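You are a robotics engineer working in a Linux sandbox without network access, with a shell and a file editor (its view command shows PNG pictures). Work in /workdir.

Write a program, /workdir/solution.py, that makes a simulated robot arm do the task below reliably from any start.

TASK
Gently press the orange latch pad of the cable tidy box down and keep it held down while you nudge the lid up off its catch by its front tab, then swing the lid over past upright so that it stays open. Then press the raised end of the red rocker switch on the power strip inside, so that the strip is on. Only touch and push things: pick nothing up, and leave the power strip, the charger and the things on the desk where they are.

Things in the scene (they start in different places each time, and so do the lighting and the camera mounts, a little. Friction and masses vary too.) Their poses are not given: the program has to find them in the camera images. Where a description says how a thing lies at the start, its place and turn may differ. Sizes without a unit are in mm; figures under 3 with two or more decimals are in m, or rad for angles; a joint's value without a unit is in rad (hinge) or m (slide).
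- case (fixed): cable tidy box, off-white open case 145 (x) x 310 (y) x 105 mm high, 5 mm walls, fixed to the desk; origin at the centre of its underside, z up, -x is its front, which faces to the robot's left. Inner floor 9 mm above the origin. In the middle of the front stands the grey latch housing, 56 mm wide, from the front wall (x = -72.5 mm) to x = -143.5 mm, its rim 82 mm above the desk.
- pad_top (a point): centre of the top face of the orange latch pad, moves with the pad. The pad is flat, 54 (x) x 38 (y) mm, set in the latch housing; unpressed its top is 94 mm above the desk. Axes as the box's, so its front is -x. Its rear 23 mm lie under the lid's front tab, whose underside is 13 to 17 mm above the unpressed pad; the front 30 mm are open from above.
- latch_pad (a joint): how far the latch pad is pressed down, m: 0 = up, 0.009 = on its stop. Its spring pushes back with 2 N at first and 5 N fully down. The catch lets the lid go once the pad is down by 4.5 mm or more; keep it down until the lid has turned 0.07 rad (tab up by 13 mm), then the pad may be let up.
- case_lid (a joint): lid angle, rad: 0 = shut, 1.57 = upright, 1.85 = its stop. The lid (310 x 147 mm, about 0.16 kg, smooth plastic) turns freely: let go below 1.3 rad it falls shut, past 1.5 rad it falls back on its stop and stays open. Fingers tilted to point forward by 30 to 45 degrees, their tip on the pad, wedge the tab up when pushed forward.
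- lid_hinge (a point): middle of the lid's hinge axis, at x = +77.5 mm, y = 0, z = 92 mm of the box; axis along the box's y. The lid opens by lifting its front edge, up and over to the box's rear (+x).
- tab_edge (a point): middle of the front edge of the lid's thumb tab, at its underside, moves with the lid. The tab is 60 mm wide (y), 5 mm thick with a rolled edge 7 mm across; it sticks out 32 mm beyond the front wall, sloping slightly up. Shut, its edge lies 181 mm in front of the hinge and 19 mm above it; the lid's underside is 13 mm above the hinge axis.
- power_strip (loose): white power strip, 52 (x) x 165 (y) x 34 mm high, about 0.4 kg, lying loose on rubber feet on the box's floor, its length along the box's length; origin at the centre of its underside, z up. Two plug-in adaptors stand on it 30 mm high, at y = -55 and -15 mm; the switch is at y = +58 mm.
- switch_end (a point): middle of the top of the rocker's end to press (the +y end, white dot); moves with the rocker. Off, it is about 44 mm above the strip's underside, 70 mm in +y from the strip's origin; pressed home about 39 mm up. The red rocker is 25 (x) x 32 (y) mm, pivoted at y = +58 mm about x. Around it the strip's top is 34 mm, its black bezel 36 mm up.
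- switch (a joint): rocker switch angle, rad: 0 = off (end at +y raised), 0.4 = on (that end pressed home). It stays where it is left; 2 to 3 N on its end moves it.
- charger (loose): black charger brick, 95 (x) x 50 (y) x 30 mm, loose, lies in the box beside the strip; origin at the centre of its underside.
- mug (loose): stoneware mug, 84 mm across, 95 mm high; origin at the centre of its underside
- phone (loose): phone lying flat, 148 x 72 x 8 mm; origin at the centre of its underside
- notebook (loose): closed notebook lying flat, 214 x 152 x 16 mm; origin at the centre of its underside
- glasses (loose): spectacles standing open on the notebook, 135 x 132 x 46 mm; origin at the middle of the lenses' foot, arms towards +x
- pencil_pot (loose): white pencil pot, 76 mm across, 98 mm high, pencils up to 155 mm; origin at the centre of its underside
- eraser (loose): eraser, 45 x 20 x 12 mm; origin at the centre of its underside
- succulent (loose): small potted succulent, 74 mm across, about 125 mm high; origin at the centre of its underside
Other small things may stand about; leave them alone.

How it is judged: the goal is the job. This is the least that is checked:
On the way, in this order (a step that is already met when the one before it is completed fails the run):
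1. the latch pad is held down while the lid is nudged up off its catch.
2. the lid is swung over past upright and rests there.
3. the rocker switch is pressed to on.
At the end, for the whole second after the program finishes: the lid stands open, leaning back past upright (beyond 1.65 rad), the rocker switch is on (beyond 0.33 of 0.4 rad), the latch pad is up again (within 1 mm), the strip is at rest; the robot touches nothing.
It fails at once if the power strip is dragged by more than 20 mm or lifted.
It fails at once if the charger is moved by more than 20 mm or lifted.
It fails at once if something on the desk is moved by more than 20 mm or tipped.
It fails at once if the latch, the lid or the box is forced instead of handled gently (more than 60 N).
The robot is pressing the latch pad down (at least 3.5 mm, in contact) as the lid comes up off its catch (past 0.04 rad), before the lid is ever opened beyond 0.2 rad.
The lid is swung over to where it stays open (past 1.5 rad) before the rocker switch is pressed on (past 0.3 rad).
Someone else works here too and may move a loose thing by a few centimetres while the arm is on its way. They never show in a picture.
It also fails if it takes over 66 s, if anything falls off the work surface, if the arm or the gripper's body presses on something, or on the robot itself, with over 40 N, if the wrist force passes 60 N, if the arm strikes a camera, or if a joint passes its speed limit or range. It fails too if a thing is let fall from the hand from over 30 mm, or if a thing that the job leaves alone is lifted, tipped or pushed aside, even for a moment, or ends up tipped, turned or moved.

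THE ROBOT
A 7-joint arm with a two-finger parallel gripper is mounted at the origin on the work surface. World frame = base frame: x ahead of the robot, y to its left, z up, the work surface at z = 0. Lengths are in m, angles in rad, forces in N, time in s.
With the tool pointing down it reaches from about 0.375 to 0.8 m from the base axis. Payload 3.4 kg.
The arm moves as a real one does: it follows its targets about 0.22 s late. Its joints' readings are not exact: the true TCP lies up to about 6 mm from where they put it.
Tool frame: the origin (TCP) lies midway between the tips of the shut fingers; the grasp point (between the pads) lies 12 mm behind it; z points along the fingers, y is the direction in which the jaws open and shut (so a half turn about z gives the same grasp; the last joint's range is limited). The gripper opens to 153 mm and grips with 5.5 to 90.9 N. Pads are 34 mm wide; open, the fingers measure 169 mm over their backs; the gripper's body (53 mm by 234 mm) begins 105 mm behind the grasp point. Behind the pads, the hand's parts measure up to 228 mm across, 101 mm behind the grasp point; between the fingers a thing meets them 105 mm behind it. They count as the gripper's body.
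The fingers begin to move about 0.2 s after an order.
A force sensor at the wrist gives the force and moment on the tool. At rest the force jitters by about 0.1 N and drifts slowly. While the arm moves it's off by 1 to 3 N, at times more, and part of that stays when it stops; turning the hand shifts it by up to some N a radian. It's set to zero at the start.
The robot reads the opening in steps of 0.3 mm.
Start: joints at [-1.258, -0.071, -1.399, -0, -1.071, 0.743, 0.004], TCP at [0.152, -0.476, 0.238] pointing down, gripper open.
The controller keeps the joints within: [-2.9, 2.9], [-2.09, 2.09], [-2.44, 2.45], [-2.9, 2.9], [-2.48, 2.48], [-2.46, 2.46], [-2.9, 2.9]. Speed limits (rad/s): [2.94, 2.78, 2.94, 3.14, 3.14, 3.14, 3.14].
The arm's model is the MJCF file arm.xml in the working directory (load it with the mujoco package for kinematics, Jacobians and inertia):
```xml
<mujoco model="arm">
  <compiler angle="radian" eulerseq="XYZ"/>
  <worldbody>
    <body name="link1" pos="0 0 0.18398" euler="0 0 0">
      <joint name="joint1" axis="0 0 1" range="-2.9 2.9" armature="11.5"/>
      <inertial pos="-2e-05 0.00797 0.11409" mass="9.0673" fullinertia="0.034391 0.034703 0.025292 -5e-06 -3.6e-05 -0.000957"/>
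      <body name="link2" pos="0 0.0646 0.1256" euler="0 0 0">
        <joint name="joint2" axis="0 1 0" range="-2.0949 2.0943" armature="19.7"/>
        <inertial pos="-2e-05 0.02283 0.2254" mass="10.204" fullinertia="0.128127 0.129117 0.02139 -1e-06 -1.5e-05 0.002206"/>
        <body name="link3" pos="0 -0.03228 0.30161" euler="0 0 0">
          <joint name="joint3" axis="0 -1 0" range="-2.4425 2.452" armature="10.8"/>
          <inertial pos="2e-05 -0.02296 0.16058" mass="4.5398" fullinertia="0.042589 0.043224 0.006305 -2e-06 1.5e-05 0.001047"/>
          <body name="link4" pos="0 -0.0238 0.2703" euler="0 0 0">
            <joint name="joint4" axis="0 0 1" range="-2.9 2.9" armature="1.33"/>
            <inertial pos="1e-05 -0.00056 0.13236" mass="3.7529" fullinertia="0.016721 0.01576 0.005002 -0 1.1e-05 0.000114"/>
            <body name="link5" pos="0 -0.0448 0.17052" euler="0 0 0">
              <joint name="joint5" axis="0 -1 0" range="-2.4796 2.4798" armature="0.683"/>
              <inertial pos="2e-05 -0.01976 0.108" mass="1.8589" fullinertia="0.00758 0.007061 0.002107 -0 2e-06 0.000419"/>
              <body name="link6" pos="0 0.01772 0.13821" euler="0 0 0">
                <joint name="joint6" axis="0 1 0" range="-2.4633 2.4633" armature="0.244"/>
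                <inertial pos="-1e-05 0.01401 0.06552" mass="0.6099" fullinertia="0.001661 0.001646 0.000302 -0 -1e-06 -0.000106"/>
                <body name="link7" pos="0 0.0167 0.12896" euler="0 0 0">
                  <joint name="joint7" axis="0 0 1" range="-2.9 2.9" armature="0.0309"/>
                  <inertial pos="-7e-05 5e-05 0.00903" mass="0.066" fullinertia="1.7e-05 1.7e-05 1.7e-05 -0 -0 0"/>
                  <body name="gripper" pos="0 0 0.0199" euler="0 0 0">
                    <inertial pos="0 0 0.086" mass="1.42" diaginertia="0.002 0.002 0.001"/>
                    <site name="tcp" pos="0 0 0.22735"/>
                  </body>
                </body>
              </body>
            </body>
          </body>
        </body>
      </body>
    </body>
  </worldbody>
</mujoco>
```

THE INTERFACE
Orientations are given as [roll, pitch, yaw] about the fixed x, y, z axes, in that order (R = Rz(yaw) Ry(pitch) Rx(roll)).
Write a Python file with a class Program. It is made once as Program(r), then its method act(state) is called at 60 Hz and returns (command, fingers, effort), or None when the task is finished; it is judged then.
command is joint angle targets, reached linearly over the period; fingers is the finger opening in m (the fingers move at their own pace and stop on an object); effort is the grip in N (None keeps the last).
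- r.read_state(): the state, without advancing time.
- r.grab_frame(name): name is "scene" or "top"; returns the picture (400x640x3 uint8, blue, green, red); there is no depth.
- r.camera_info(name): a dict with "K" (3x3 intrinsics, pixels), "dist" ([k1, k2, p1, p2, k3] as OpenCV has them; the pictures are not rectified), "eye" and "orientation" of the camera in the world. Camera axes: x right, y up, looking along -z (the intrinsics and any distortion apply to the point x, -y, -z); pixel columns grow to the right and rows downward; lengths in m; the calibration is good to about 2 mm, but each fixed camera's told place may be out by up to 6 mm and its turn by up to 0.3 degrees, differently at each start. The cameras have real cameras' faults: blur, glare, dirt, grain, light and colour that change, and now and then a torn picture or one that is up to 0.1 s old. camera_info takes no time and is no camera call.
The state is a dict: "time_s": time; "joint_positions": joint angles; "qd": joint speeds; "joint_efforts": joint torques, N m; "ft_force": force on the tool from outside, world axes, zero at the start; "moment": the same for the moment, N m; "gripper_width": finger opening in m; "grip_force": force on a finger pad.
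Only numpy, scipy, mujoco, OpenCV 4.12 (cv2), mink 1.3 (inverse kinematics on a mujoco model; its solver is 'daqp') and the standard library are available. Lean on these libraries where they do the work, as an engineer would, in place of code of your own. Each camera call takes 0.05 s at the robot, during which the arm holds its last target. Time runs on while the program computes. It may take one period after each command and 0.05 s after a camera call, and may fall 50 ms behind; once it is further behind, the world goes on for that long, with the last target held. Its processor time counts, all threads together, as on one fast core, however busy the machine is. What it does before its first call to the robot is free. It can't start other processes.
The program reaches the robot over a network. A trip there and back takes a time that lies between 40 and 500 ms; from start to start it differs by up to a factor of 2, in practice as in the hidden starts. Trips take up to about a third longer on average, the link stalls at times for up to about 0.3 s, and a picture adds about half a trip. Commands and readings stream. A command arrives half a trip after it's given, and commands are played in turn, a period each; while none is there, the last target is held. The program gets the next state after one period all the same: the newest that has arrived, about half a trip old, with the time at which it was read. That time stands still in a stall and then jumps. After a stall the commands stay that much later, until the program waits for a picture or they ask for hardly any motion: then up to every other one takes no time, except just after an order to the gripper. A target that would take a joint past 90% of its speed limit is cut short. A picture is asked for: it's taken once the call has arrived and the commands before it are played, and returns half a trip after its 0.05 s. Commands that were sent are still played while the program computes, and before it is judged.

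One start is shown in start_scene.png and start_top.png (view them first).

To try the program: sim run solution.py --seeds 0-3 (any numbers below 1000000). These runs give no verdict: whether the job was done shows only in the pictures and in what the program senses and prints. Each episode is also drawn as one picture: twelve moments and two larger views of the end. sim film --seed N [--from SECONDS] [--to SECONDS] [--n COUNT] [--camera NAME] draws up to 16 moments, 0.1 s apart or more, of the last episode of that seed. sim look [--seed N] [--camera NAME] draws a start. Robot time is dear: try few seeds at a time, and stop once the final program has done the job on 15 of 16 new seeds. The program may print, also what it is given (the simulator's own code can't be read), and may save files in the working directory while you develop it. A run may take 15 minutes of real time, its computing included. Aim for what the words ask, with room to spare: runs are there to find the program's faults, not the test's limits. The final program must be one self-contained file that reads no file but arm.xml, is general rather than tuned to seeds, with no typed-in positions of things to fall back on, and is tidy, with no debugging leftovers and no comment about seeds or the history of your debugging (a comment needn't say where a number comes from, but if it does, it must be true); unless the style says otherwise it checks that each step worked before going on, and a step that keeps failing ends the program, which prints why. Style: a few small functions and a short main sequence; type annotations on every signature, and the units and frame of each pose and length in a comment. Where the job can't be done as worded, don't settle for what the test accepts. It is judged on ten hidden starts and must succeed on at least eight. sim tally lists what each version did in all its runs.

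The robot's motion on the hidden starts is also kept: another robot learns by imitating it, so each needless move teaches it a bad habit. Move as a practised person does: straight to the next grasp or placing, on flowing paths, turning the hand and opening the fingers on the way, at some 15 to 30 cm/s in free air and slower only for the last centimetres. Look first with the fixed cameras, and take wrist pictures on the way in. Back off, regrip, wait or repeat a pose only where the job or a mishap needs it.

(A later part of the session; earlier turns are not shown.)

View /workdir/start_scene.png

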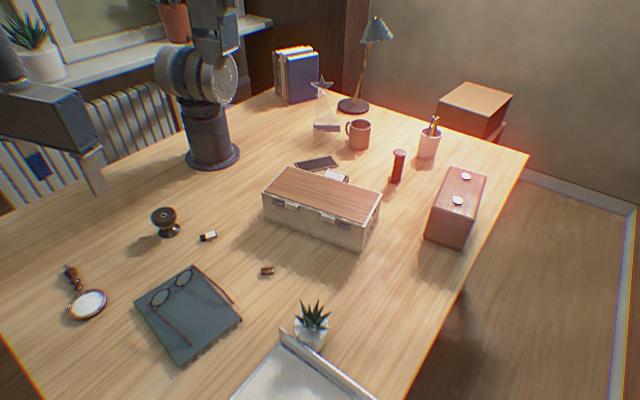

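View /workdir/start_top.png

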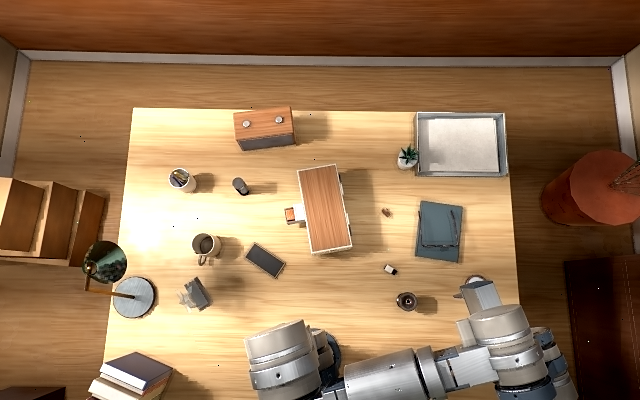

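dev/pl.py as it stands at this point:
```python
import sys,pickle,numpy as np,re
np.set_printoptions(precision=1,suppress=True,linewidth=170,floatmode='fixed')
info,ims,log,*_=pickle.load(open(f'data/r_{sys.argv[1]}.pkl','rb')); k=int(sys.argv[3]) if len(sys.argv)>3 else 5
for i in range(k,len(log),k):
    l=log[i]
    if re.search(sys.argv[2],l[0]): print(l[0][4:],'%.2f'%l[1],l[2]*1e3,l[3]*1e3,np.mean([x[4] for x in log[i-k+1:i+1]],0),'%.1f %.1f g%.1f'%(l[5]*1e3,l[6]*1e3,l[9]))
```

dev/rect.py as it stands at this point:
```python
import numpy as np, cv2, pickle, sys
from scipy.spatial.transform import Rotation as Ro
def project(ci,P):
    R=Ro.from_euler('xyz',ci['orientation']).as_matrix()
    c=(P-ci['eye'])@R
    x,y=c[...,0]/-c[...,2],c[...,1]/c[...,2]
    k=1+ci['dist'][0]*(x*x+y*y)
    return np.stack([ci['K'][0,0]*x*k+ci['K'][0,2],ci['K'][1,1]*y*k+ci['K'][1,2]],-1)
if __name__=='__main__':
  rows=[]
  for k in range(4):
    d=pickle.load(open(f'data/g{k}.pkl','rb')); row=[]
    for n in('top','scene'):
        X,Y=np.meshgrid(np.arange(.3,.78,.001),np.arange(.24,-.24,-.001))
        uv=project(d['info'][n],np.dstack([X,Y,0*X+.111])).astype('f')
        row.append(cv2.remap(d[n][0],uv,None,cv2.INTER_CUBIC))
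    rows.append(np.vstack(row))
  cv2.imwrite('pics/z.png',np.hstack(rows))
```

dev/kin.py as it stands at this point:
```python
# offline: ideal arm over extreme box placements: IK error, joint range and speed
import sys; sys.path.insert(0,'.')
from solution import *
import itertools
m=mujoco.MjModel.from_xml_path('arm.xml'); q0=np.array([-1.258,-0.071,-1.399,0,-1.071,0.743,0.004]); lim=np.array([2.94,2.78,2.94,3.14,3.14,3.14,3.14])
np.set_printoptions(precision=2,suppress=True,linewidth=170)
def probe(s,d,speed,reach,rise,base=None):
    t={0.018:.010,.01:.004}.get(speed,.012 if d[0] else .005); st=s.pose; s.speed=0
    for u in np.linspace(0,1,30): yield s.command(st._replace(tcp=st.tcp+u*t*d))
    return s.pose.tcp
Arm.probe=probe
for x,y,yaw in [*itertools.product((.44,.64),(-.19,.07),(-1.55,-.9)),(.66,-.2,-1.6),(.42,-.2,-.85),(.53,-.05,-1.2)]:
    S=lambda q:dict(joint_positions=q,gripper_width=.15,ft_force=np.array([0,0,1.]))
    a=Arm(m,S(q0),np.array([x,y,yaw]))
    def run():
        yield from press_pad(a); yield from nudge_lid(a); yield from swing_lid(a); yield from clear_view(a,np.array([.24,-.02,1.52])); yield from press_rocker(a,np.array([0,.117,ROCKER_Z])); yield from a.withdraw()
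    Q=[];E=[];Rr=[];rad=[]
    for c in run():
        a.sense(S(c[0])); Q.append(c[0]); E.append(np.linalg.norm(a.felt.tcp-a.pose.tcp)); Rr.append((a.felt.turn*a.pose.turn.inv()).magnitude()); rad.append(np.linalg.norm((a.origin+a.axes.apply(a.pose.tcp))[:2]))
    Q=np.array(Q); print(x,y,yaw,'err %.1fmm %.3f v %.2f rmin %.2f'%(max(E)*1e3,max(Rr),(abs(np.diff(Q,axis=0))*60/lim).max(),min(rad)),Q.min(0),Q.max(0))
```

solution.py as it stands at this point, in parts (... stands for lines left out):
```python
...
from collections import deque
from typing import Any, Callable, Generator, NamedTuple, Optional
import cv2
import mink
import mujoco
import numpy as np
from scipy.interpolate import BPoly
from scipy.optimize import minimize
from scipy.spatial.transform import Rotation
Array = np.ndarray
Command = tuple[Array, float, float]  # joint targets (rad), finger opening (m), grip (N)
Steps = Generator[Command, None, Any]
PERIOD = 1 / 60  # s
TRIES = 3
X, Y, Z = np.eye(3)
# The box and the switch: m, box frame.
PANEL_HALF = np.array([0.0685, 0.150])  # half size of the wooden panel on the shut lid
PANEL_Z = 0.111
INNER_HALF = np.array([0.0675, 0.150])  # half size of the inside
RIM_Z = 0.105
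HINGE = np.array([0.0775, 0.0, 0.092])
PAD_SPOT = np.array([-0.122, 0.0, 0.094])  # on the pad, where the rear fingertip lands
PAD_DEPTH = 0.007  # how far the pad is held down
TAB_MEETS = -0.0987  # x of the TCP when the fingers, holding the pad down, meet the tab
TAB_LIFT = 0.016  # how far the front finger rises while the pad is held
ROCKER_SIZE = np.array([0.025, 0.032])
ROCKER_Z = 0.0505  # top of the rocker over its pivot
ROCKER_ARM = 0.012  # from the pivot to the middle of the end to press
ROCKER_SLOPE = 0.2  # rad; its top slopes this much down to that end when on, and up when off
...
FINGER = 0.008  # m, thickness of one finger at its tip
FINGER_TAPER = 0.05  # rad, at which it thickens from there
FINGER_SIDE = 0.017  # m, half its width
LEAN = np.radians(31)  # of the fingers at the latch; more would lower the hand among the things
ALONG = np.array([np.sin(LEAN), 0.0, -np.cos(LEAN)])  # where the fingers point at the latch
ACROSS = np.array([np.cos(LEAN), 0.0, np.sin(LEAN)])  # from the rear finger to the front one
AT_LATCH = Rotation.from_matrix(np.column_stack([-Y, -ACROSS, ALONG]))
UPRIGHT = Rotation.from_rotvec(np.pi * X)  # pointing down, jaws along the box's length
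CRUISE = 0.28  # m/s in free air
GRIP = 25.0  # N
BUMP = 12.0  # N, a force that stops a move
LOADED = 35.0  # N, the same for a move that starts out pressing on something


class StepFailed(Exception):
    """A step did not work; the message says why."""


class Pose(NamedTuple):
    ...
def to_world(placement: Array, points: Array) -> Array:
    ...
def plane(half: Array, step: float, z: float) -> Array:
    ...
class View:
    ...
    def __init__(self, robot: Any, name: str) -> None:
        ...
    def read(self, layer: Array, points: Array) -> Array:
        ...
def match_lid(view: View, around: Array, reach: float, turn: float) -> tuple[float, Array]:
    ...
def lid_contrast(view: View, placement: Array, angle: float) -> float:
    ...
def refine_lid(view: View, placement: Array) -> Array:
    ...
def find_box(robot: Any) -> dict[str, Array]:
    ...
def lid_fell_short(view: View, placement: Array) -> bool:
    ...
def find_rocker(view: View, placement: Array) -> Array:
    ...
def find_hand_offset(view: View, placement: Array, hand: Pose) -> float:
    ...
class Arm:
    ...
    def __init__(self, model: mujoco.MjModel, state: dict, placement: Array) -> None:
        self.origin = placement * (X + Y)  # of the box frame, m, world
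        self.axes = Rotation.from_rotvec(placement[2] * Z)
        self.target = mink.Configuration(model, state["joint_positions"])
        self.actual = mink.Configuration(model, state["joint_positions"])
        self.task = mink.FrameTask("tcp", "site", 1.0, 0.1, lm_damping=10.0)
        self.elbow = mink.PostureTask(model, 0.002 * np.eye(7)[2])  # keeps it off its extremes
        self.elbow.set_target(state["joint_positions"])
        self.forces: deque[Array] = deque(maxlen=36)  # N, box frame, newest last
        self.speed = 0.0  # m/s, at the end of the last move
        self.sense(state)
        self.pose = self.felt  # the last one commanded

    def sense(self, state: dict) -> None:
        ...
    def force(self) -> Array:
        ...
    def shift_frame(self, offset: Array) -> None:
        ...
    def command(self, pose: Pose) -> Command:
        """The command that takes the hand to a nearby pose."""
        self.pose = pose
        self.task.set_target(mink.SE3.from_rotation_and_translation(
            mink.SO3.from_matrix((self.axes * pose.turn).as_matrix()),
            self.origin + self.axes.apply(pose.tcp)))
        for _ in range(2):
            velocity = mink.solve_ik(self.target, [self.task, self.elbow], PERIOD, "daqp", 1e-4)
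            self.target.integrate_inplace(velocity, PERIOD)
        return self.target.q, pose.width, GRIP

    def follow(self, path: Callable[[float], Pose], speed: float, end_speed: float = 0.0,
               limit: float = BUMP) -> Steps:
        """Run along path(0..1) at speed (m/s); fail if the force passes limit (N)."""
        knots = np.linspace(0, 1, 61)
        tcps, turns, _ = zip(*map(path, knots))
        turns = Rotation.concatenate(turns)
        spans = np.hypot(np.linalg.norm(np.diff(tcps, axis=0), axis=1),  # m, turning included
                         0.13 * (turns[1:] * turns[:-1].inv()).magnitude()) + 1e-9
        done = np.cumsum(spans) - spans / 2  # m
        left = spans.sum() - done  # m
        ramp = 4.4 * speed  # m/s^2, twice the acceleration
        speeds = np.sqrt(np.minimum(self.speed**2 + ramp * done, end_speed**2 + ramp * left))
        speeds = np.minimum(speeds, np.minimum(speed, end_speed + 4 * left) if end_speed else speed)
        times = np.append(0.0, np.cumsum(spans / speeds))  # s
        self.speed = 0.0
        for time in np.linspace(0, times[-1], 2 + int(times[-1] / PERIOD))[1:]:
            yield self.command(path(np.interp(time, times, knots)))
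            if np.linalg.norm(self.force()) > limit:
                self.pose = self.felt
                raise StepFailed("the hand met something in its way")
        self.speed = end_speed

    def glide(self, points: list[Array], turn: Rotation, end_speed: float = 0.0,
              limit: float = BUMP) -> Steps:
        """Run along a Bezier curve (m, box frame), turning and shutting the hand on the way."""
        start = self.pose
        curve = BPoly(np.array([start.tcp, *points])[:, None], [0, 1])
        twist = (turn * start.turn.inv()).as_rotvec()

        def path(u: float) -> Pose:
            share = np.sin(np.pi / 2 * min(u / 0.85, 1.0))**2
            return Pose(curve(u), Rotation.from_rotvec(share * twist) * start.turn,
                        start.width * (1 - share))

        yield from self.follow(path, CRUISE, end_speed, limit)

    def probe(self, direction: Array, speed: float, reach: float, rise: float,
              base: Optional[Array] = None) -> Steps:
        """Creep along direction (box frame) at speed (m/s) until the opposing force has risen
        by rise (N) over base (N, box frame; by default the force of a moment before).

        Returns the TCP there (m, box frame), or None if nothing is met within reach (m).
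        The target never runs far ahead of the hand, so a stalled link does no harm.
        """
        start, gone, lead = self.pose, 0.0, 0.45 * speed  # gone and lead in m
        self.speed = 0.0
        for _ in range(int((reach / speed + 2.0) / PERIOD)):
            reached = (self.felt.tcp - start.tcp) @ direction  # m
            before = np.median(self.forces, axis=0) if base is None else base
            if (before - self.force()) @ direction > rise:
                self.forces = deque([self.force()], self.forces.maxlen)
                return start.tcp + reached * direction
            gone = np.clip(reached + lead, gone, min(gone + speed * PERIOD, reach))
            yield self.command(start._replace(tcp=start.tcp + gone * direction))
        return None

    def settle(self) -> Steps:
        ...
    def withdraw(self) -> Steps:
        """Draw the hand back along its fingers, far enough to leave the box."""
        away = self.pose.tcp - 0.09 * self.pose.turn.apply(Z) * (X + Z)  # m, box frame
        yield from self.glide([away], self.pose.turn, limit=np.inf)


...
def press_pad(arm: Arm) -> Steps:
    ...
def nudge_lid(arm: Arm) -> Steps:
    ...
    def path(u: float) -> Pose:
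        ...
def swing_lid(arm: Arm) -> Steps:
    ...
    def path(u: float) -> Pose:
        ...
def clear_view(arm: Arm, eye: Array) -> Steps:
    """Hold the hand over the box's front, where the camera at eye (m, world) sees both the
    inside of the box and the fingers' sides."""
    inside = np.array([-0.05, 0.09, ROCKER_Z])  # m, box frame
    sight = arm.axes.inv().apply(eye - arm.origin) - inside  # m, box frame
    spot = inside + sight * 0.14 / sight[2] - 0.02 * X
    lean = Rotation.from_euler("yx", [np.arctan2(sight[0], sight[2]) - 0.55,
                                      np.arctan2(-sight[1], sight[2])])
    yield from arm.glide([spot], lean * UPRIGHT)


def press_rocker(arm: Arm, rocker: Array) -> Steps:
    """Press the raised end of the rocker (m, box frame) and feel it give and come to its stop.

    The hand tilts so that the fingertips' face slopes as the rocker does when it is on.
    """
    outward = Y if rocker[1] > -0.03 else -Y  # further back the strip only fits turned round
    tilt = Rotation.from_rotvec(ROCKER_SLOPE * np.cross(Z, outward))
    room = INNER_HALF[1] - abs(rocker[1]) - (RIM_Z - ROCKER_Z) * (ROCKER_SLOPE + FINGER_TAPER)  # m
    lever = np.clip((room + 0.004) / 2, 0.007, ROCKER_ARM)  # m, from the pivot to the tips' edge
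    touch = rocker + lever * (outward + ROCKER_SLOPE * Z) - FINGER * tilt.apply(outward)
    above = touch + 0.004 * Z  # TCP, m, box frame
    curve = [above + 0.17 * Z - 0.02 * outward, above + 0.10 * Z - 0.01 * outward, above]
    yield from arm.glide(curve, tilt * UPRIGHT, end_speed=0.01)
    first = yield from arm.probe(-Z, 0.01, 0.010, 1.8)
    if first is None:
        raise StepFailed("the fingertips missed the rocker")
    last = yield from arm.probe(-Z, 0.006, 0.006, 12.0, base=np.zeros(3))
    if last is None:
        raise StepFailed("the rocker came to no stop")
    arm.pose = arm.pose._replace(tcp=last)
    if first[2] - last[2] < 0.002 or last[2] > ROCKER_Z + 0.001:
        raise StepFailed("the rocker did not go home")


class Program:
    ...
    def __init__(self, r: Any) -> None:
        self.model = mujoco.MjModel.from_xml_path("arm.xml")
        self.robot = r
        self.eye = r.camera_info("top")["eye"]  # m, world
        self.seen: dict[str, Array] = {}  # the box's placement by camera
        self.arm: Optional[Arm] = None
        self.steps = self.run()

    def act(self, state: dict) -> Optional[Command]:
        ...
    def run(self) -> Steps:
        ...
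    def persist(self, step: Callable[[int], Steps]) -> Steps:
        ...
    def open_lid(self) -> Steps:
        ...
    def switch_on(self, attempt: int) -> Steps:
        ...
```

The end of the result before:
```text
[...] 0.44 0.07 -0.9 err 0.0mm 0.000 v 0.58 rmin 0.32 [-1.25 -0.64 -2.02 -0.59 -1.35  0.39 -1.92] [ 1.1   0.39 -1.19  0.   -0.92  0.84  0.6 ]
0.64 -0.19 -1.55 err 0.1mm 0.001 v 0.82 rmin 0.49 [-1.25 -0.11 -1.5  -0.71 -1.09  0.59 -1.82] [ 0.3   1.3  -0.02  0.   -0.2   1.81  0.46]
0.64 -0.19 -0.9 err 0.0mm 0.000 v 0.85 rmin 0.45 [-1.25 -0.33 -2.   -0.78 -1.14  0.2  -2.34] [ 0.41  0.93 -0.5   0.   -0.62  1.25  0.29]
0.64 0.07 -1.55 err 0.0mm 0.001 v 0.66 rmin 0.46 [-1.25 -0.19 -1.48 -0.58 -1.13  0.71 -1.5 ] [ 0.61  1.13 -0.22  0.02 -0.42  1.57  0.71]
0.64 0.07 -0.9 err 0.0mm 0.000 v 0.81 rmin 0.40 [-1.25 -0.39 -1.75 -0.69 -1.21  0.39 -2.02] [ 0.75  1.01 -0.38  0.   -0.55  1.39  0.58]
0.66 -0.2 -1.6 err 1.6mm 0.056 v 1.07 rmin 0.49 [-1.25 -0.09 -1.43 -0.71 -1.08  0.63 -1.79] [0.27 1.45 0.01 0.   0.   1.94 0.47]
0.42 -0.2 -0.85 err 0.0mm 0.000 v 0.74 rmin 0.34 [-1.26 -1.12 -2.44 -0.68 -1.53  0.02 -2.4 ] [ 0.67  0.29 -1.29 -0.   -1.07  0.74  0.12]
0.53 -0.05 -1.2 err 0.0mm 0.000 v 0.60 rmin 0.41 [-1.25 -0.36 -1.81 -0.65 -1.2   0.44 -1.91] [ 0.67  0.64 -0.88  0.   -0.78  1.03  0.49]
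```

```bash
cd /workdir; python - <<'E'
s=open('solution.py').read()
def rep(a,b):
    global s
    assert s.count(a)==1,a
    s=s.replace(a,b)
rep('''        self.elbow = mink.PostureTask(model, 0.002 * np.eye(7)[2])  # keeps it off its extremes
        self.elbow.set_target(state["joint_positions"])
''','')
rep('[self.task, self.elbow], PERIOD, "daqp", 1e-4)','[self.task], PERIOD, "daqp", damping=1e-4)')
rep('sight * 0.14 / sight[2] - 0.02 * X','sight * 0.19 / sight[2] - 0.01 * X')
rep('- 0.55,','- 0.5,')
rep('0.13 * (turns','0.16 * (turns')
open('solution.py','w').write(s)
E
python dev/kin.py
cat solution.py dev/hook.py > dev/t.py; sim run dev/t.py --seeds 20-22 | grep -v -e printed -e ' run$'
```

```text
0.44 -0.19 -1.55 err 0.0mm 0.000 v 0.43 rmin 0.43 [-1.25 -0.31 -1.89 -0.62 -1.17  0.51 -1.87] [ 0.43  0.5  -1.06 -0.   -0.86  0.92  0.41]
0.44 -0.19 -0.9 err 0.0mm 0.000 v 0.59 rmin 0.36 [-1.26 -0.97 -2.41 -0.62 -1.43  0.18 -2.34] [ 0.57  0.32 -1.27 -0.   -0.95  0.75  0.15]
0.44 0.07 -1.55 err 0.0mm 0.000 v 0.50 rmin 0.40 [-1.25 -0.36 -1.63 -0.52 -1.22  0.67 -1.48] [ 0.81  0.43 -1.15  0.02 -0.86  0.91  0.76]
0.44 0.07 -0.9 err 0.0mm 0.000 v 0.49 rmin 0.32 [-1.25 -0.64 -2.02 -0.56 -1.35  0.42 -1.92] [ 1.1   0.39 -1.19  0.   -0.92  0.84  0.6 ]
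0.64 -0.19 -1.55 err 0.0mm 0.001 v 0.69 rmin 0.49 [-1.25 -0.11 -1.48 -0.65 -1.09  0.6  -1.82] [ 0.29  1.3  -0.02  0.   -0.2   1.81  0.46]
0.64 -0.19 -0.9 err 0.0mm 0.000 v 0.68 rmin 0.45 [-1.25 -0.34 -1.93 -0.67 -1.14  0.25 -2.34] [ 0.36  0.93 -0.5   0.   -0.62  1.25  0.29]
0.64 0.07 -1.55 err 0.0mm 0.000 v 0.55 rmin 0.46 [-1.25 -0.19 -1.48 -0.57 -1.13  0.71 -1.5 ] [ 0.61  1.13 -0.22  0.02 -0.42  1.57  0.71]
0.64 0.07 -0.9 err 0.0mm 0.000 v 0.65 rmin 0.40 [-1.25 -0.39 -1.7  -0.61 -1.21  0.41 -2.02] [ 0.75  1.01 -0.38  0.   -0.55  1.39  0.58]
0.66 -0.2 -1.6 err 1.6mm 0.056 v 1.01 rmin 0.49 [-1.25 -0.09 -1.42 -0.65 -1.08  0.63 -1.79] [0.26 1.45 0.01 0.   0.   1.94 0.47]
0.42 -0.2 -0.85 err 0.0mm 0.000 v 0.60 rmin 0.34 [-1.26 -1.12 -2.44 -0.62 -1.53  0.02 -2.4 ] [ 0.58  0.28 -1.29 -0.   -1.07  0.74  0.12]
0.53 -0.05 -1.2 err 0.0mm 0.000 v 0.49 rmin 0.41 [-1.25 -0.36 -1.81 -0.6  -1.2   0.47 -1.91] [ 0.67  0.64 -0.88  0.   -0.78  1.03  0.49]
seed 20: ran (19.02 s, 0.33 s of it while the program computed)
  peaks (forces smoothed over 0.04 s; joint_speed as a share of its limit): {'wrist_N': 19.14, 'joint_speed': 0.46}
      probe [-114.5    0.    97.1] [-1.  -1.   1.4]
      probe [-104.9    0.    91.1] [-7.9 -2.2  5.2]
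      probe [ -6.  120.8  54.6] [1.1 0.5 2.8]
      probe [ -6.  120.8  49.4] [ 1.   4.1 12.5]
    Done: the lid is open and the rocker is pressed home.
    log 0.2568
seed 21: ran (19.51 s, 0.3 s of it while the program computed)
  peaks (forces smoothed over 0.04 s; joint_speed as a share of its limit): {'wrist_N': 18.67, 'joint_speed': 0.48}
      probe [-114.6    0.    97.2] [-1.6 -0.1  1.6]
      probe [-96.2   0.   91.1] [-8.4 -0.9  5.1]
      probe [  3.  120.8  54.7] [-0.1  0.2  2. ]
      probe [  3.  120.8  49.3] [-0.7  4.2 12.1]
    Done: the lid is open and the rocker is pressed home.
    log 0.2563
seed 22: ran (20.01 s, 0.31 s of it while the program computed)
  peaks (forces smoothed over 0.04 s; joint_speed as a share of its limit): {'wrist_N': 22.68, 'joint_speed': 0.56}
      probe [-113.7    0.    95.7] [-1.3 -0.   1.8]
      probe [-99.9   0.   91.1] [-9.3 -0.3  5.9]
      probe [  3.  120.2  56.2] [-0.4  0.8  2.3]
      probe [  3.  120.2  50.9] [-1.4  5.6 12.5]
    Done: the lid is open and the rocker is pressed home.
    log 0.2290
seed 20 drawn, picture: /workdir/pics/film_22_20.png
seed 21 drawn, picture: /workdir/pics/film_22_21.png
seed 22 drawn, picture: /workdir/pics/film_22_22.png
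```

```bash
cd /workdir; sed -i 's/data\/r_/data\/f_/' dev/pl.py; python dev/pl.py 0.2290 'pad/probe|pad/follow' 1 | tail -42;  python dev/pl.py 0.2290 'nudge' 6 | head -22
```

View /workdir/pics/film_22_20.png

```text
_lid/press_pad/follow 5.78 [-110.9    0.0   93.5] [-113.8    0.1   98.0] [-1.3 -0.0  1.8] 0.0 0.5 g1.2
_lid/press_pad/follow 5.79 [-110.8    0.0   93.3] [-113.7    0.1   97.8] [-2.7  0.1  2.9] 0.0 0.5 g1.2
_lid/press_pad/follow 5.81 [-110.7    0.0   93.1] [-113.5    0.1   97.6] [-2.2 -0.3  2.5] 0.0 0.5 g1.3
_lid/press_pad/follow 5.83 [-110.6    0.0   92.9] [-113.4    0.1   97.4] [-2.4  0.1  2.7] 0.0 0.5 g1.3
_lid/press_pad/follow 5.84 [-110.5    0.0   92.7] [-113.2    0.2   97.2] [-2.6  0.1  2.9] 0.0 0.5 g1.3
_lid/press_pad/follow 5.86 [-110.4    0.0   92.6] [-113.1    0.1   97.0] [-2.4 -0.1  3.0] 0.0 0.5 g1.4
_lid/press_pad/follow 5.88 [-110.3    0.0   92.4] [-112.9    0.2   96.7] [-2.5 -0.0  3.0] 0.0 0.5 g1.4
_lid/press_pad/follow 5.90 [-110.2    0.0   92.3] [-112.8    0.2   96.5] [-2.6  0.3  3.1] 0.0 0.5 g1.5
_lid/press_pad/follow 5.92 [-110.1    0.0   92.1] [-112.7    0.2   96.3] [-3.0 -0.3  3.4] 0.0 0.5 g1.5
_lid/press_pad/follow 5.92 [-110.0    0.0   92.0] [-112.6    0.2   96.2] [-2.8  0.0  3.1] 0.0 0.5 g1.5
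_lid/press_pad/follow 5.94 [-109.9    0.0   91.9] [-112.5    0.2   96.0] [-3.0  0.3  3.2] 0.0 0.5 g1.5
_lid/press_pad/follow 5.96 [-109.9    0.0   91.8] [-112.4    0.2   95.8] [-3.1  0.0  3.1] 0.0 0.5 g1.6
_lid/press_pad/follow 5.97 [-109.8    0.0   91.7] [-112.3    0.2   95.7] [-3.2  0.1  3.5] 0.0 0.5 g1.6
_lid/press_pad/follow 5.97 [-109.7    0.0   91.6] [-112.3    0.2   95.6] [-3.3  0.1  3.3] 0.0 0.5 g1.6
_lid/press_pad/follow 5.99 [-109.7    0.0   91.5] [-112.2    0.2   95.5] [-3.0  0.0  3.5] 0.0 0.5 g1.6
_lid/press_pad/follow 6.01 [-109.6    0.0   91.4] [-112.1    0.2   95.3] [-3.6  0.0  3.1] 0.0 0.5 g1.7
_lid/press_pad/follow 6.03 [-109.6    0.0   91.3] [-112.0    0.2   95.2] [-3.2  0.0  3.4] 0.0 0.5 g1.7
_lid/press_pad/follow 6.06 [-109.6    0.0   91.3] [-111.8    0.2   94.9] [-3.5 -0.3  3.6] 0.0 0.5 g1.7
_lid/press_pad/follow 6.06 [-109.5    0.0   91.2] [-111.8    0.2   94.9] [-3.5 -0.3  3.6] 0.0 0.5 g1.7
_lid/press_pad/follow 6.06 [-109.5    0.0   91.2] [-111.8    0.2   94.9] [-3.5 -0.3  3.6] 0.0 0.5 g1.7
_lid/press_pad/follow 6.06 [-109.5    0.0   91.2] [-111.8    0.2   94.9] [-3.5 -0.3  3.6] 0.0 0.5 g1.7
_lid/press_pad/follow 6.06 [-109.5    0.0   91.1] [-111.8    0.2   94.9] [-3.5 -0.3  3.6] 0.0 0.5 g1.7
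_lid/press_pad/follow 6.06 [-109.5    0.0   91.1] [-111.8    0.2   94.9] [-3.5 -0.3  3.6] 0.0 0.5 g1.7
e_lid/_probe/probe 6.25 [-109.0    0.0   91.1] [-110.8    0.2   93.2] [-3.6 -0.2  3.7] 0.0 0.5 g2.0
e_lid/_probe/probe 6.33 [-108.4    0.0   91.1] [-110.3    0.2   92.5] [-4.1  0.2  4.6] 0.0 0.5 g2.1
e_lid/_probe/probe 6.45 [-107.8    0.0   91.1] [-110.0    0.2   91.8] [-4.3  0.4  4.7] 0.0 0.5 g2.2
e_lid/_probe/probe 6.54 [-107.2    0.0   91.1] [-109.7    0.2   91.5] [-4.6  0.4  4.8] 0.0 0.5 g2.3
e_lid/_probe/probe 6.64 [-106.6    0.0   91.1] [-109.3    0.1   91.3] [-4.4  0.4  4.9] 0.0 0.5 g2.3
e_lid/_probe/probe 6.74 [-106.0    0.0   91.1] [-108.7    0.1   91.2] [-4.5  0.5  5.0] 0.0 0.5 g2.3
e_lid/_probe/probe 6.83 [-105.5    0.0   91.1] [-108.2    0.0   91.1] [-4.5  0.6  5.1] 0.0 0.5 g2.3
e_lid/_probe/probe 6.92 [-105.0    0.0   91.1] [-107.7   -0.1   90.9] [-4.3  1.0  4.8] 0.0 0.5 g2.4
e_lid/_probe/probe 7.03 [-104.4    0.0   91.1] [-107.0   -0.2   90.8] [-4.6  1.2  5.0] 0.0 0.5 g2.4
e_lid/_probe/probe 7.14 [-103.8    0.0   91.1] [-106.4   -0.2   90.9] [-4.8  0.9  5.0] 0.0 0.5 g2.4
e_lid/_probe/probe 7.24 [-103.2    0.0   91.1] [-105.8   -0.3   91.0] [-4.8  0.5  4.9] 0.0 0.5 g2.3
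e_lid/_probe/probe 7.25 [-103.0    0.0   91.1] [-105.7   -0.3   90.9] [-4.7  0.3  4.9] 0.0 0.5 g2.3
e_lid/_probe/probe 7.43 [-102.7    0.0   91.1] [-104.6   -0.3   91.0] [-4.7  0.2  4.8] 0.0 0.5 g2.3
e_lid/_probe/probe 7.54 [-102.1    0.0   91.1] [-104.0   -0.3   91.0] [-4.7 -0.1  4.8] 0.0 0.5 g2.3
e_lid/_probe/probe 7.62 [-101.5    0.0   91.1] [-103.7   -0.3   91.0] [-4.8 -0.4  4.8] 0.0 0.5 g2.3
e_lid/_probe/probe 7.74 [-100.9    0.0   91.1] [-103.3   -0.2   91.1] [-4.8 -0.3  4.7] 0.0 0.5 g2.3
e_lid/_probe/probe 7.83 [-100.3    0.0   91.1] [-102.9   -0.1   91.1] [-4.9 -0.3  4.9] 0.0 0.5 g2.3
e_lid/_probe/probe 7.94 [-99.7   0.0  91.1] [-102.3   -0.1   91.1] [-4.8 -0.5  4.8] 0.0 0.5 g2.3
e_lid/_probe/probe 8.03 [-99.1   0.0  91.1] [-101.8   -0.0   91.1] [-4.8 -0.4  5.0] 0.0 0.5 g2.3
e_lid/_probe/probe 8.14 [-98.5   0.0  91.1] [-101.1    0.0   91.1] [-4.9 -0.4  4.9] 0.0 0.5 g2.3
e_lid/_probe/probe 8.23 [-97.9   0.0  91.1] [-100.6    0.1   91.1] [-4.8 -0.2  5.0] 0.0 0.5 g2.3
e_lid/_probe/probe 8.34 [-97.3   0.0  91.1] [-100.0    0.1   91.1] [-5.4  0.0  5.0] 0.0 0.5 g3.5
```

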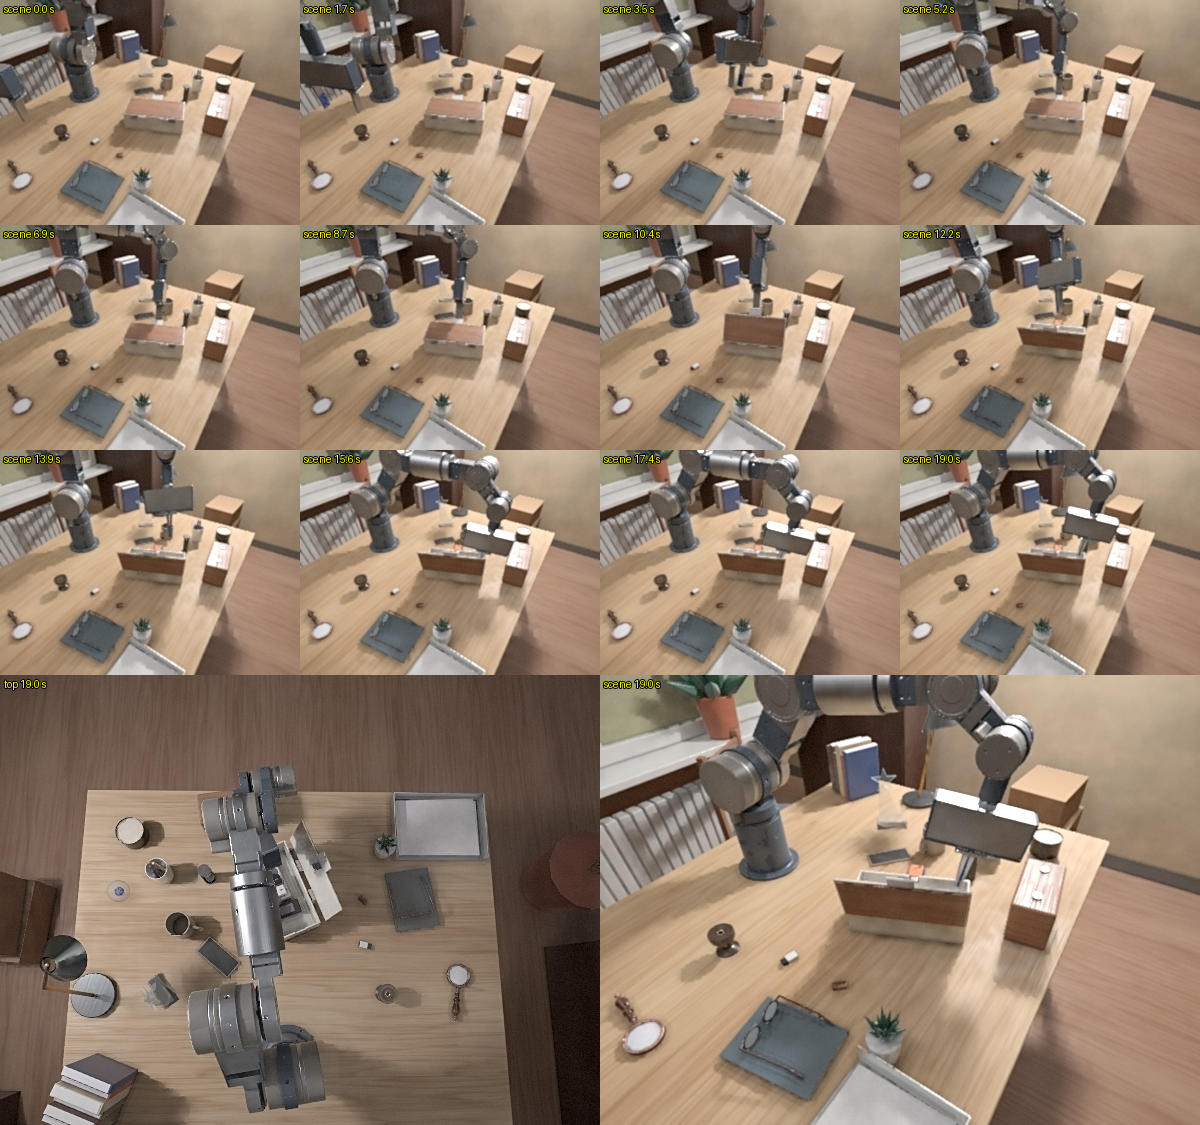

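```bash
cd /workdir; python dev/pl.py 0.2290 'pad/_probe' 1 | tail -22; python - <<'E'
import pickle,cv2,numpy as np
info,ims,log,seen=pickle.load(open('data/f_0.2568.pkl','rb'))
R=lambda a:cv2.resize(a,None,fx=7,fy=7,interpolation=cv2.INTER_CUBIC)
cv2.imwrite('pics/z.png',np.hstack([R(ims[0][1][90:220,190:320]),R(ims[1][1][130:260,370:510])]))
E
```

View /workdir/pics/z.png

```text
s_pad/_probe/probe 5.40 [-112.5    0.0   93.7] [-116.7   -0.0  100.6] [0.1 0.4 0.1] 0.0 0.5 g0.0
s_pad/_probe/probe 5.42 [-112.3    0.0   93.4] [-116.5   -0.0  100.3] [0.3 0.3 0.3] 0.0 0.5 g0.0
s_pad/_probe/probe 5.44 [-112.2    0.0   93.2] [-116.4   -0.0  100.2] [-0.1  0.5  0.5] 0.0 0.5 g0.0
s_pad/_probe/probe 5.46 [-112.1    0.0   93.1] [-116.3   -0.0  100.0] [0.3 0.5 0.6] 0.0 0.5 g0.0
s_pad/_probe/probe 5.47 [-112.0    0.0   92.9] [-116.2   -0.0   99.9] [0.2 0.4 0.5] 0.0 0.5 g0.0
s_pad/_probe/probe 5.48 [-111.9    0.0   92.7] [-116.1   -0.0   99.7] [0.2 0.3 0.5] 0.0 0.5 g0.0
s_pad/_probe/probe 5.50 [-111.8    0.0   92.6] [-116.0    0.0   99.5] [-0.0  0.3  0.5] 0.0 0.5 g0.0
s_pad/_probe/probe 5.51 [-111.7    0.0   92.4] [-115.9    0.0   99.4] [0.3 0.5 0.4] 0.0 0.5 g0.0
s_pad/_probe/probe 5.53 [-111.6    0.0   92.2] [-115.8    0.0   99.2] [0.1 0.4 0.6] 0.0 0.5 g0.0
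s_pad/_probe/probe 5.54 [-111.5    0.0   92.0] [-115.6    0.0   99.0] [0.2 0.4 0.5] 0.0 0.5 g0.0
s_pad/_probe/probe 5.57 [-111.3    0.0   91.8] [-115.4    0.0   98.6] [-0.1  0.3  0.7] 0.0 0.5 g0.0
s_pad/_probe/probe 5.58 [-111.2    0.0   91.6] [-115.4    0.0   98.5] [0.4 0.1 0.2] 0.0 0.5 g0.0
s_pad/_probe/probe 5.58 [-111.2    0.0   91.6] [-115.4    0.0   98.5] [0.4 0.1 0.2] 0.0 0.5 g0.0
s_pad/_probe/probe 5.58 [-111.2    0.0   91.6] [-115.4    0.0   98.5] [0.4 0.1 0.2] 0.0 0.5 g0.0
s_pad/_probe/probe 5.58 [-111.2    0.0   91.6] [-115.4    0.0   98.5] [0.4 0.1 0.2] 0.0 0.5 g0.0
s_pad/_probe/probe 5.58 [-111.2    0.0   91.6] [-115.4    0.0   98.5] [0.4 0.1 0.2] 0.0 0.5 g0.0
s_pad/_probe/probe 5.58 [-111.2    0.0   91.6] [-115.4    0.0   98.5] [0.4 0.1 0.2] 0.0 0.5 g0.0
s_pad/_probe/probe 5.58 [-111.2    0.0   91.6] [-115.4    0.0   98.5] [0.4 0.1 0.2] 0.0 0.5 g0.0
s_pad/_probe/probe 5.58 [-111.2    0.0   91.6] [-115.4    0.0   98.5] [0.4 0.1 0.2] 0.0 0.5 g0.0
s_pad/_probe/probe 5.58 [-111.2    0.0   91.6] [-115.4    0.0   98.5] [0.4 0.1 0.2] 0.0 0.5 g0.0
s_pad/_probe/probe 5.58 [-111.2    0.0   91.6] [-115.4    0.0   98.5] [0.4 0.1 0.2] 0.0 0.5 g0.0
s_pad/_probe/probe 5.75 [-111.0    0.0   91.3] [-114.0    0.1   96.0] [-2.0  0.1  2.5] 0.0 0.5 g1.2
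```

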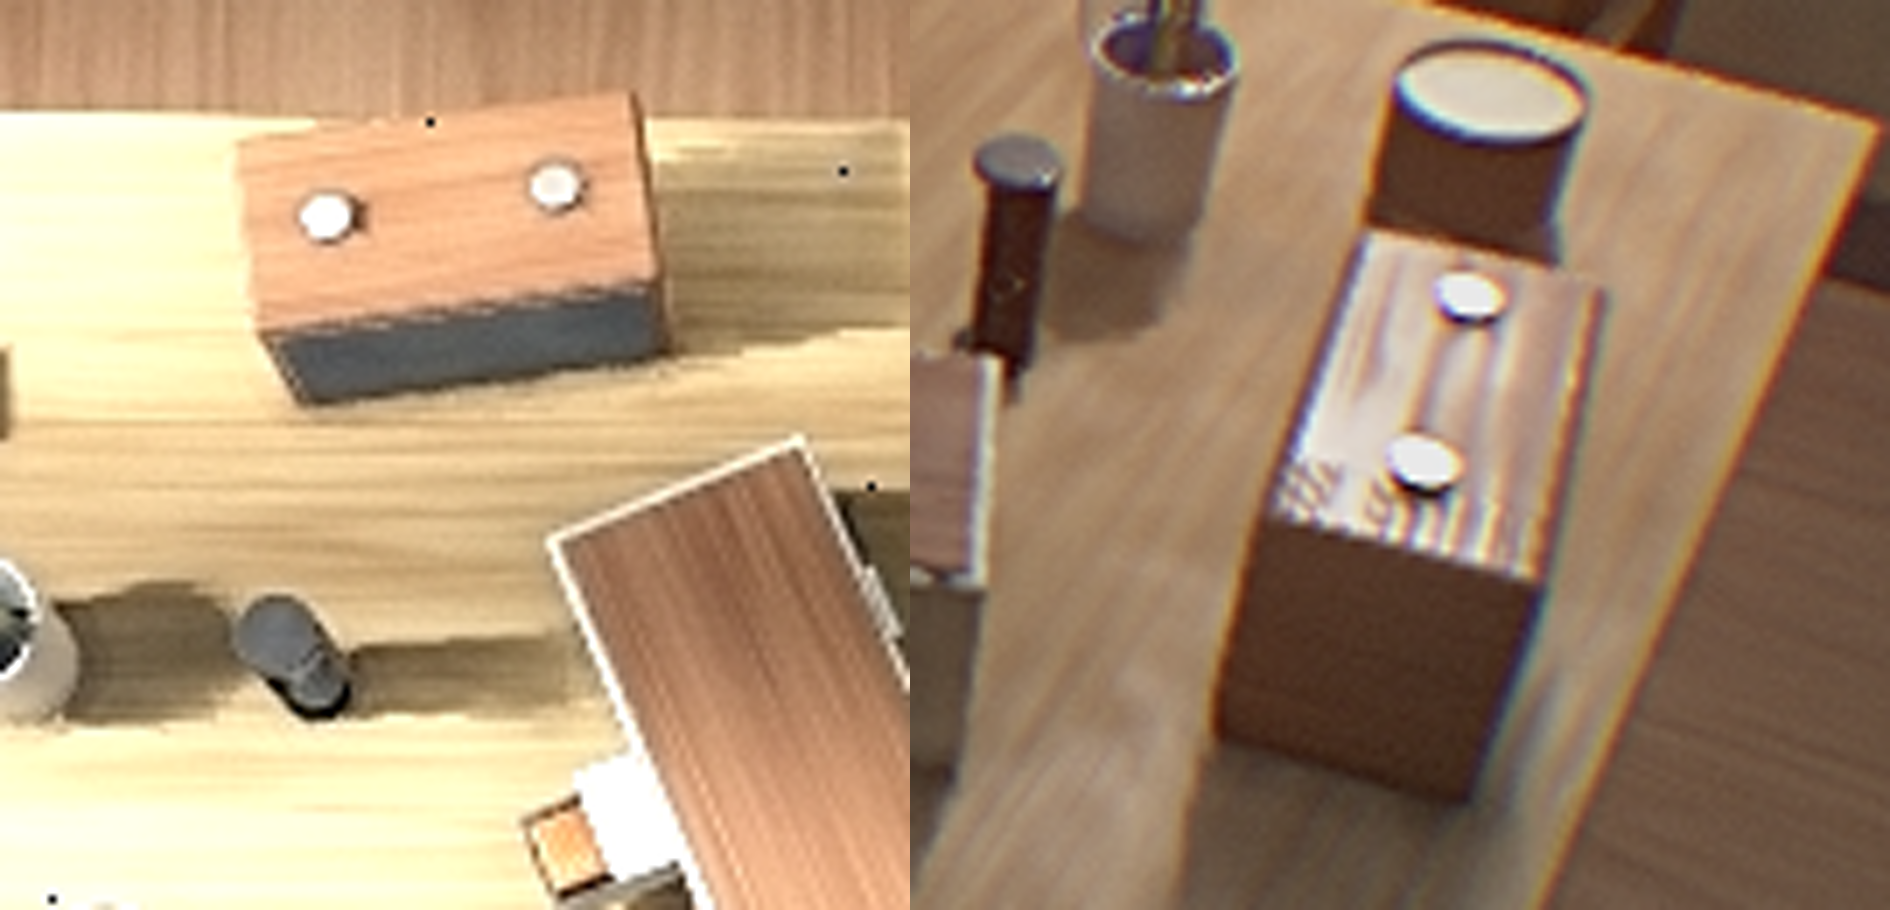

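```bash
cd /workdir; python - <<'E'
import sys; sys.path.insert(0,'dev')
from rect import *
from scipy.optimize import least_squares
info=pickle.load(open('data/f_0.2568.pkl','rb'))[0]
S=lambda x,y:np.array([370+(x-910)/7-.5,130+y/7-.5]); T=lambda x,y:np.array([190+x/7-.5,90+y/7-.5])
for n,s,t in(('button',S(1422,463),T(556,186)),('post',S(1017,160),T(277,632))):
    print(n,least_squares(lambda p:np.r_[project(info['scene'],p)-s,project(info['top'],p)-t],[.7,.1,.1]).x)
print('edge',least_squares(lambda p:np.r_[project(info['scene'],p)-S(1537,585),project(info['scene'],p*[1,1,0])-S(1465,800)],[.7,.1,.1]).x)
s=open('solution.py').read()
def rep(a,b):
    global s
    assert s.count(a)==1,a
    s=s.replace(a,b)
rep('''        Returns the TCP there (m, box frame), or None if nothing is met within reach (m).
        The target never runs far ahead of the hand, so a stalled link does no harm.
''','''        Returns the TCP there (m, box frame), or None if nothing is met within reach (m).
        The link may stall, so the target never runs far ahead of the hand, and the touch is
        put midway between the readings before and after it.
''')
rep('''        self.speed = 0.0
        for _ in range(int((reach''','''        reached: deque[float] = deque(maxlen=4)  # m along direction, newest last
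        self.speed = 0.0
        for _ in range(int((reach''')
rep('''            reached = (self.felt.tcp - start.tcp) @ direction  # m
''','''            reached.append((self.felt.tcp - start.tcp) @ direction)
''')
rep("start.tcp + reached * direction","start.tcp + (reached[0] + reached[-1]) / 2 * direction")
rep("np.clip(reached + lead","np.clip(reached[-1] + lead")
rep('''"arm.xml")
''','''"arm.xml")
        self.model.jnt_range += [0.1, -0.1]  # rad, kept clear of the joints' limits
''')
s=s.replace("0.018","0.016").replace("PAD_DEPTH = 0.007 ","PAD_DEPTH = 0.0073 ").replace("PAD_DEPTH = 0.0073  ","PAD_DEPTH = 0.0073  ")
rep("last[2] > ROCKER_Z + 0.001:","last[2] > ROCKER_Z + 0.0012:")
open('solution.py','w').write(s)
E
grep -n "0.016\|PAD_DEPTH =" solution.py; sed -i "s/^m=mujoco.MjModel.from_xml_path('arm.xml');/m=mujoco.MjModel.from_xml_path('arm.xml'); m.jnt_range+=[.1,-.1];/; s/0.018:/0.016:/" dev/kin.py; python dev/kin.py | cut -c1-110
cat solution.py dev/hook.py > dev/t.py; cat >> dev/t.py <<'E'
_ai=Arm.__init__
def _init(s,*a):
    _ai(s,*a); s.shift_frame((.017 if s.origin[1]>0 else -.022)*X)
Arm.__init__=_init
_fr=find_rocker; _n=[0]
def find_rocker(v,p):
    _n[0]+=1; return _fr(v,p)+(-.022*Y if _n[0]==1 else 0)
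E
sim run dev/t.py --seeds 4-5 | grep -v -e printed -e ' run$'
```

```text
button [0.84999882 0.13668694 0.13617667]
post [0.61238997 0.27775812 0.11715785]
edge [0.90847534 0.10726026 0.12257024]
36:PAD_DEPTH = 0.0073  # how far the pad is held down
38:TAB_LIFT = 0.016  # how far the front finger rises while the pad is held
317:        yield from arm.glide(curve, AT_LATCH, end_speed=0.016)
318:        contact = yield from arm.probe(ALONG, 0.016, 0.020, 1.6)
329:    start, arm.speed = arm.pose, 0.016
330:    yield from arm.follow(lambda u: start._replace(tcp=start.tcp + u * rest), 0.016)
346:    yield from arm.follow(path, 0.016, limit=LOADED)
0.44 -0.19 -1.55 err 0.0mm 0.000 v 0.43 rmin 0.43 [-1.25 -0.31 -1.89 -0.62 -1.17  0.51 -1.87] [ 0.43  0.5  -1.
0.44 -0.19 -0.9 err 0.0mm 0.000 v 0.57 rmin 0.36 [-1.26 -0.97 -2.34 -0.63 -1.49 -0.   -2.34] [ 0.57  0.37 -1.1
0.44 0.07 -1.55 err 0.0mm 0.000 v 0.50 rmin 0.40 [-1.25 -0.36 -1.63 -0.52 -1.22  0.67 -1.48] [ 0.81  0.43 -1.1
0.44 0.07 -0.9 err 0.0mm 0.000 v 0.49 rmin 0.32 [-1.25 -0.64 -2.02 -0.56 -1.35  0.42 -1.92] [ 1.1   0.39 -1.19
0.64 -0.19 -1.55 err 0.0mm 0.001 v 0.69 rmin 0.49 [-1.25 -0.11 -1.48 -0.65 -1.09  0.6  -1.82] [ 0.29  1.3  -0.
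0.64 -0.19 -0.9 err 0.0mm 0.000 v 0.68 rmin 0.45 [-1.25 -0.34 -1.93 -0.67 -1.14  0.25 -2.34] [ 0.36  0.93 -0.5
0.64 0.07 -1.55 err 0.0mm 0.000 v 0.55 rmin 0.46 [-1.25 -0.19 -1.48 -0.57 -1.13  0.71 -1.5 ] [ 0.61  1.13 -0.2
0.64 0.07 -0.9 err 0.0mm 0.000 v 0.65 rmin 0.40 [-1.25 -0.39 -1.7  -0.61 -1.21  0.41 -2.02] [ 0.75  1.01 -0.38
0.66 -0.2 -1.6 err 1.6mm 0.056 v 1.01 rmin 0.49 [-1.25 -0.09 -1.42 -0.65 -1.08  0.63 -1.79] [0.26 1.45 0.01 0.
0.42 -0.2 -0.85 err 0.0mm 0.001 v 0.59 rmin 0.34 [-1.26 -1.12 -2.34 -0.62 -1.75 -0.29 -2.4 ] [ 0.58  0.39 -1.1
0.53 -0.05 -1.2 err 0.0mm 0.000 v 0.49 rmin 0.41 [-1.25 -0.36 -1.81 -0.6  -1.2   0.47 -1.91] [ 0.67  0.64 -0.8
seed 4: ran (26.97 s, 0.29 s of it while the program computed)
  peaks (forces smoothed over 0.04 s; joint_speed as a share of its limit): {'wrist_N': 49.79, 'joint_speed': 0.48}
      probe [-124.1    0.   113. ] [-3.1  0.5  5.6]
    Attempt 1 failed: the fingers came down on the lid's tab.
      probe [-114.6    0.    97.3] [-1.8  0.4  1.9]
      probe [-105.2    0.    90.8] [-7.9 -0.4  5.6]
      probe [ 8.  97.2 49.7] [-0.2  1.3  2. ]
      probe [ 8.  97.2 49.2] [-0.3 -0.2 12. ]
    Attempt 1 failed: the rocker did not go home.
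      probe [  8.  115.2  52.8] [-0.4  1.3  2. ]
      probe [  8.  115.2  50. ] [-0.5  3.3 12.8]
    Done: the lid is open and the rocker is pressed home.
    log 0.2255
seed 5: ran (31.33 s, 0.3 s of it while the program computed)
  peaks (forces smoothed over 0.04 s; joint_speed as a share of its limit): {'wrist_N': 19.85, 'joint_speed': 0.45}
      probe [-111.5    0.    92.1] [-2.1 -0.7  1.4]
    Attempt 1 failed: the fingertip missed the latch pad.
      probe [-114.8    0.    97.6] [-1.2 -0.3  1.4]
      probe [-88.7   0.   90.8] [-8.2 -1.4  4.8]
      probe [-11.  -22.8  49.5] [0.8 0.6 2.1]
      probe [-11.  -22.8  49. ] [ 0.4 -1.1 12.5]
    Attempt 1 failed: the rocker did not go home.
      probe [-11.   -4.8  52.9] [0.9 0.4 2.4]
      probe [-11.   -4.8  49.4] [-0.8  3.1 12.3]
    Done: the lid is open and the rocker is pressed home.
    log 0.2344
seed 4 drawn, picture: /workdir/pics/film_24_4.png
seed 5 drawn, picture: /workdir/pics/film_24_5.png
```

```bash
cd /workdir; python - <<'E'
s=open('solution.py').read()
def rep(a,b):
    global s
    assert s.count(a)==1,a
    s=s.replace(a,b)
rep('''end_speed: float = 0.0,
              limit: float = BUMP) -> Steps:
        """Run along a Bezier curve (m, box frame), turning and shutting the hand on the way."""''','''width: float = 0.0,
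              end_speed: float = 0.0, limit: float = BUMP) -> Steps:
        """Run along a Bezier curve (m, box frame), reaching turn and width (m) on the way."""''')
rep("start.width * (1 - share))","start.width + share * (width - start.width))")
rep("self.glide([away], self.pose.turn, limit","self.glide([away], self.pose.turn, self.pose.width, limit")
rep('''    The hand tilts so that the fingertips' face slopes as the rocker does when it is on.
    """
''','''    The hand tilts so that the fingertip's face slopes as the rocker does when it is on. The
    jaws part and the outer finger presses, which keeps the body's low end further in and up.
    """
    width = 0.036  # m, puts the inner finger between the rocker and the adaptors
''')
rep("from the pivot to the tips' edge","from the pivot to the tip's edge")
rep('''    touch = rocker + lever * (outward + ROCKER_SLOPE * Z) - FINGER * tilt.apply(outward)
    above = touch + 0.004 * Z  # TCP, m, box frame
''','''    touch = rocker + lever * (outward + ROCKER_SLOPE * Z)  # m, box frame
    tip = (FINGER + width / 2) * tilt.apply(outward)  # m, from the TCP to that edge
    above = touch - tip + 0.004 * Z  # TCP, m, box frame
''')
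rep("curve = [above + 0.17 * Z - 0.02 * outward, above + 0.10 * Z - 0.01 * outward, above]","curve = [above + 0.17 * Z - 0.02 * outward, above + 0.10 * Z, above]")
rep("tilt * UPRIGHT, end_speed","tilt * UPRIGHT, width, end_speed")
rep("the fingertips missed the rocker","the fingertip missed the rocker")
rep("last[2] > ROCKER_Z + 0.0012","last[2] + tip[2] > ROCKER_Z")
rep("LOADED = 35.0  # N, the same for a move that starts out pressing on something\n","")
rep("limit=LOADED","limit=35.0")
open('solution.py','w').write(s)
E
cat solution.py dev/hook.py > dev/t.py; sim run dev/t.py --seeds 12-13 | grep -v -e printed -e ' run$'; awk 'length>100' solution.py
```

```text
seed 12: ran (18.95 s, 0.28 s of it while the program computed)
  peaks (forces smoothed over 0.04 s; joint_speed as a share of its limit): {'wrist_N': 19.78, 'joint_speed': 0.44}
      probe [-114.7    0.    97.3] [-1.7 -0.2  1.9]
      probe [-102.8    0.    90.8] [-8.2 -1.4  5.4]
      probe [  1.  -17.5  58.3] [-0.4  0.1  2. ]
      probe [  1.  -17.5  52.7] [-1.   4.4 12.3]
    Done: the lid is open and the rocker is pressed home.
    log 0.2441
seed 13: ran (20.3 s, 0.29 s of it while the program computed)
  peaks (forces smoothed over 0.04 s; joint_speed as a share of its limit): {'wrist_N': 18.78, 'joint_speed': 0.47}
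      probe [-114.8    0.    97.5] [-1.5  0.3  1.4]
      probe [-98.6   0.   90.8] [-7.9 -0.5  5.3]
      probe [ 10.  102.5  57.9] [0.2 1.7 2.1]
      probe [ 10.  102.5  52.5] [-0.2  5.7 12.1]
    Done: the lid is open and the rocker is pressed home.
    log 0.2588
seed 12 drawn, picture: /workdir/pics/film_26_12.png
seed 13 drawn, picture: /workdir/pics/film_26_13.png
```

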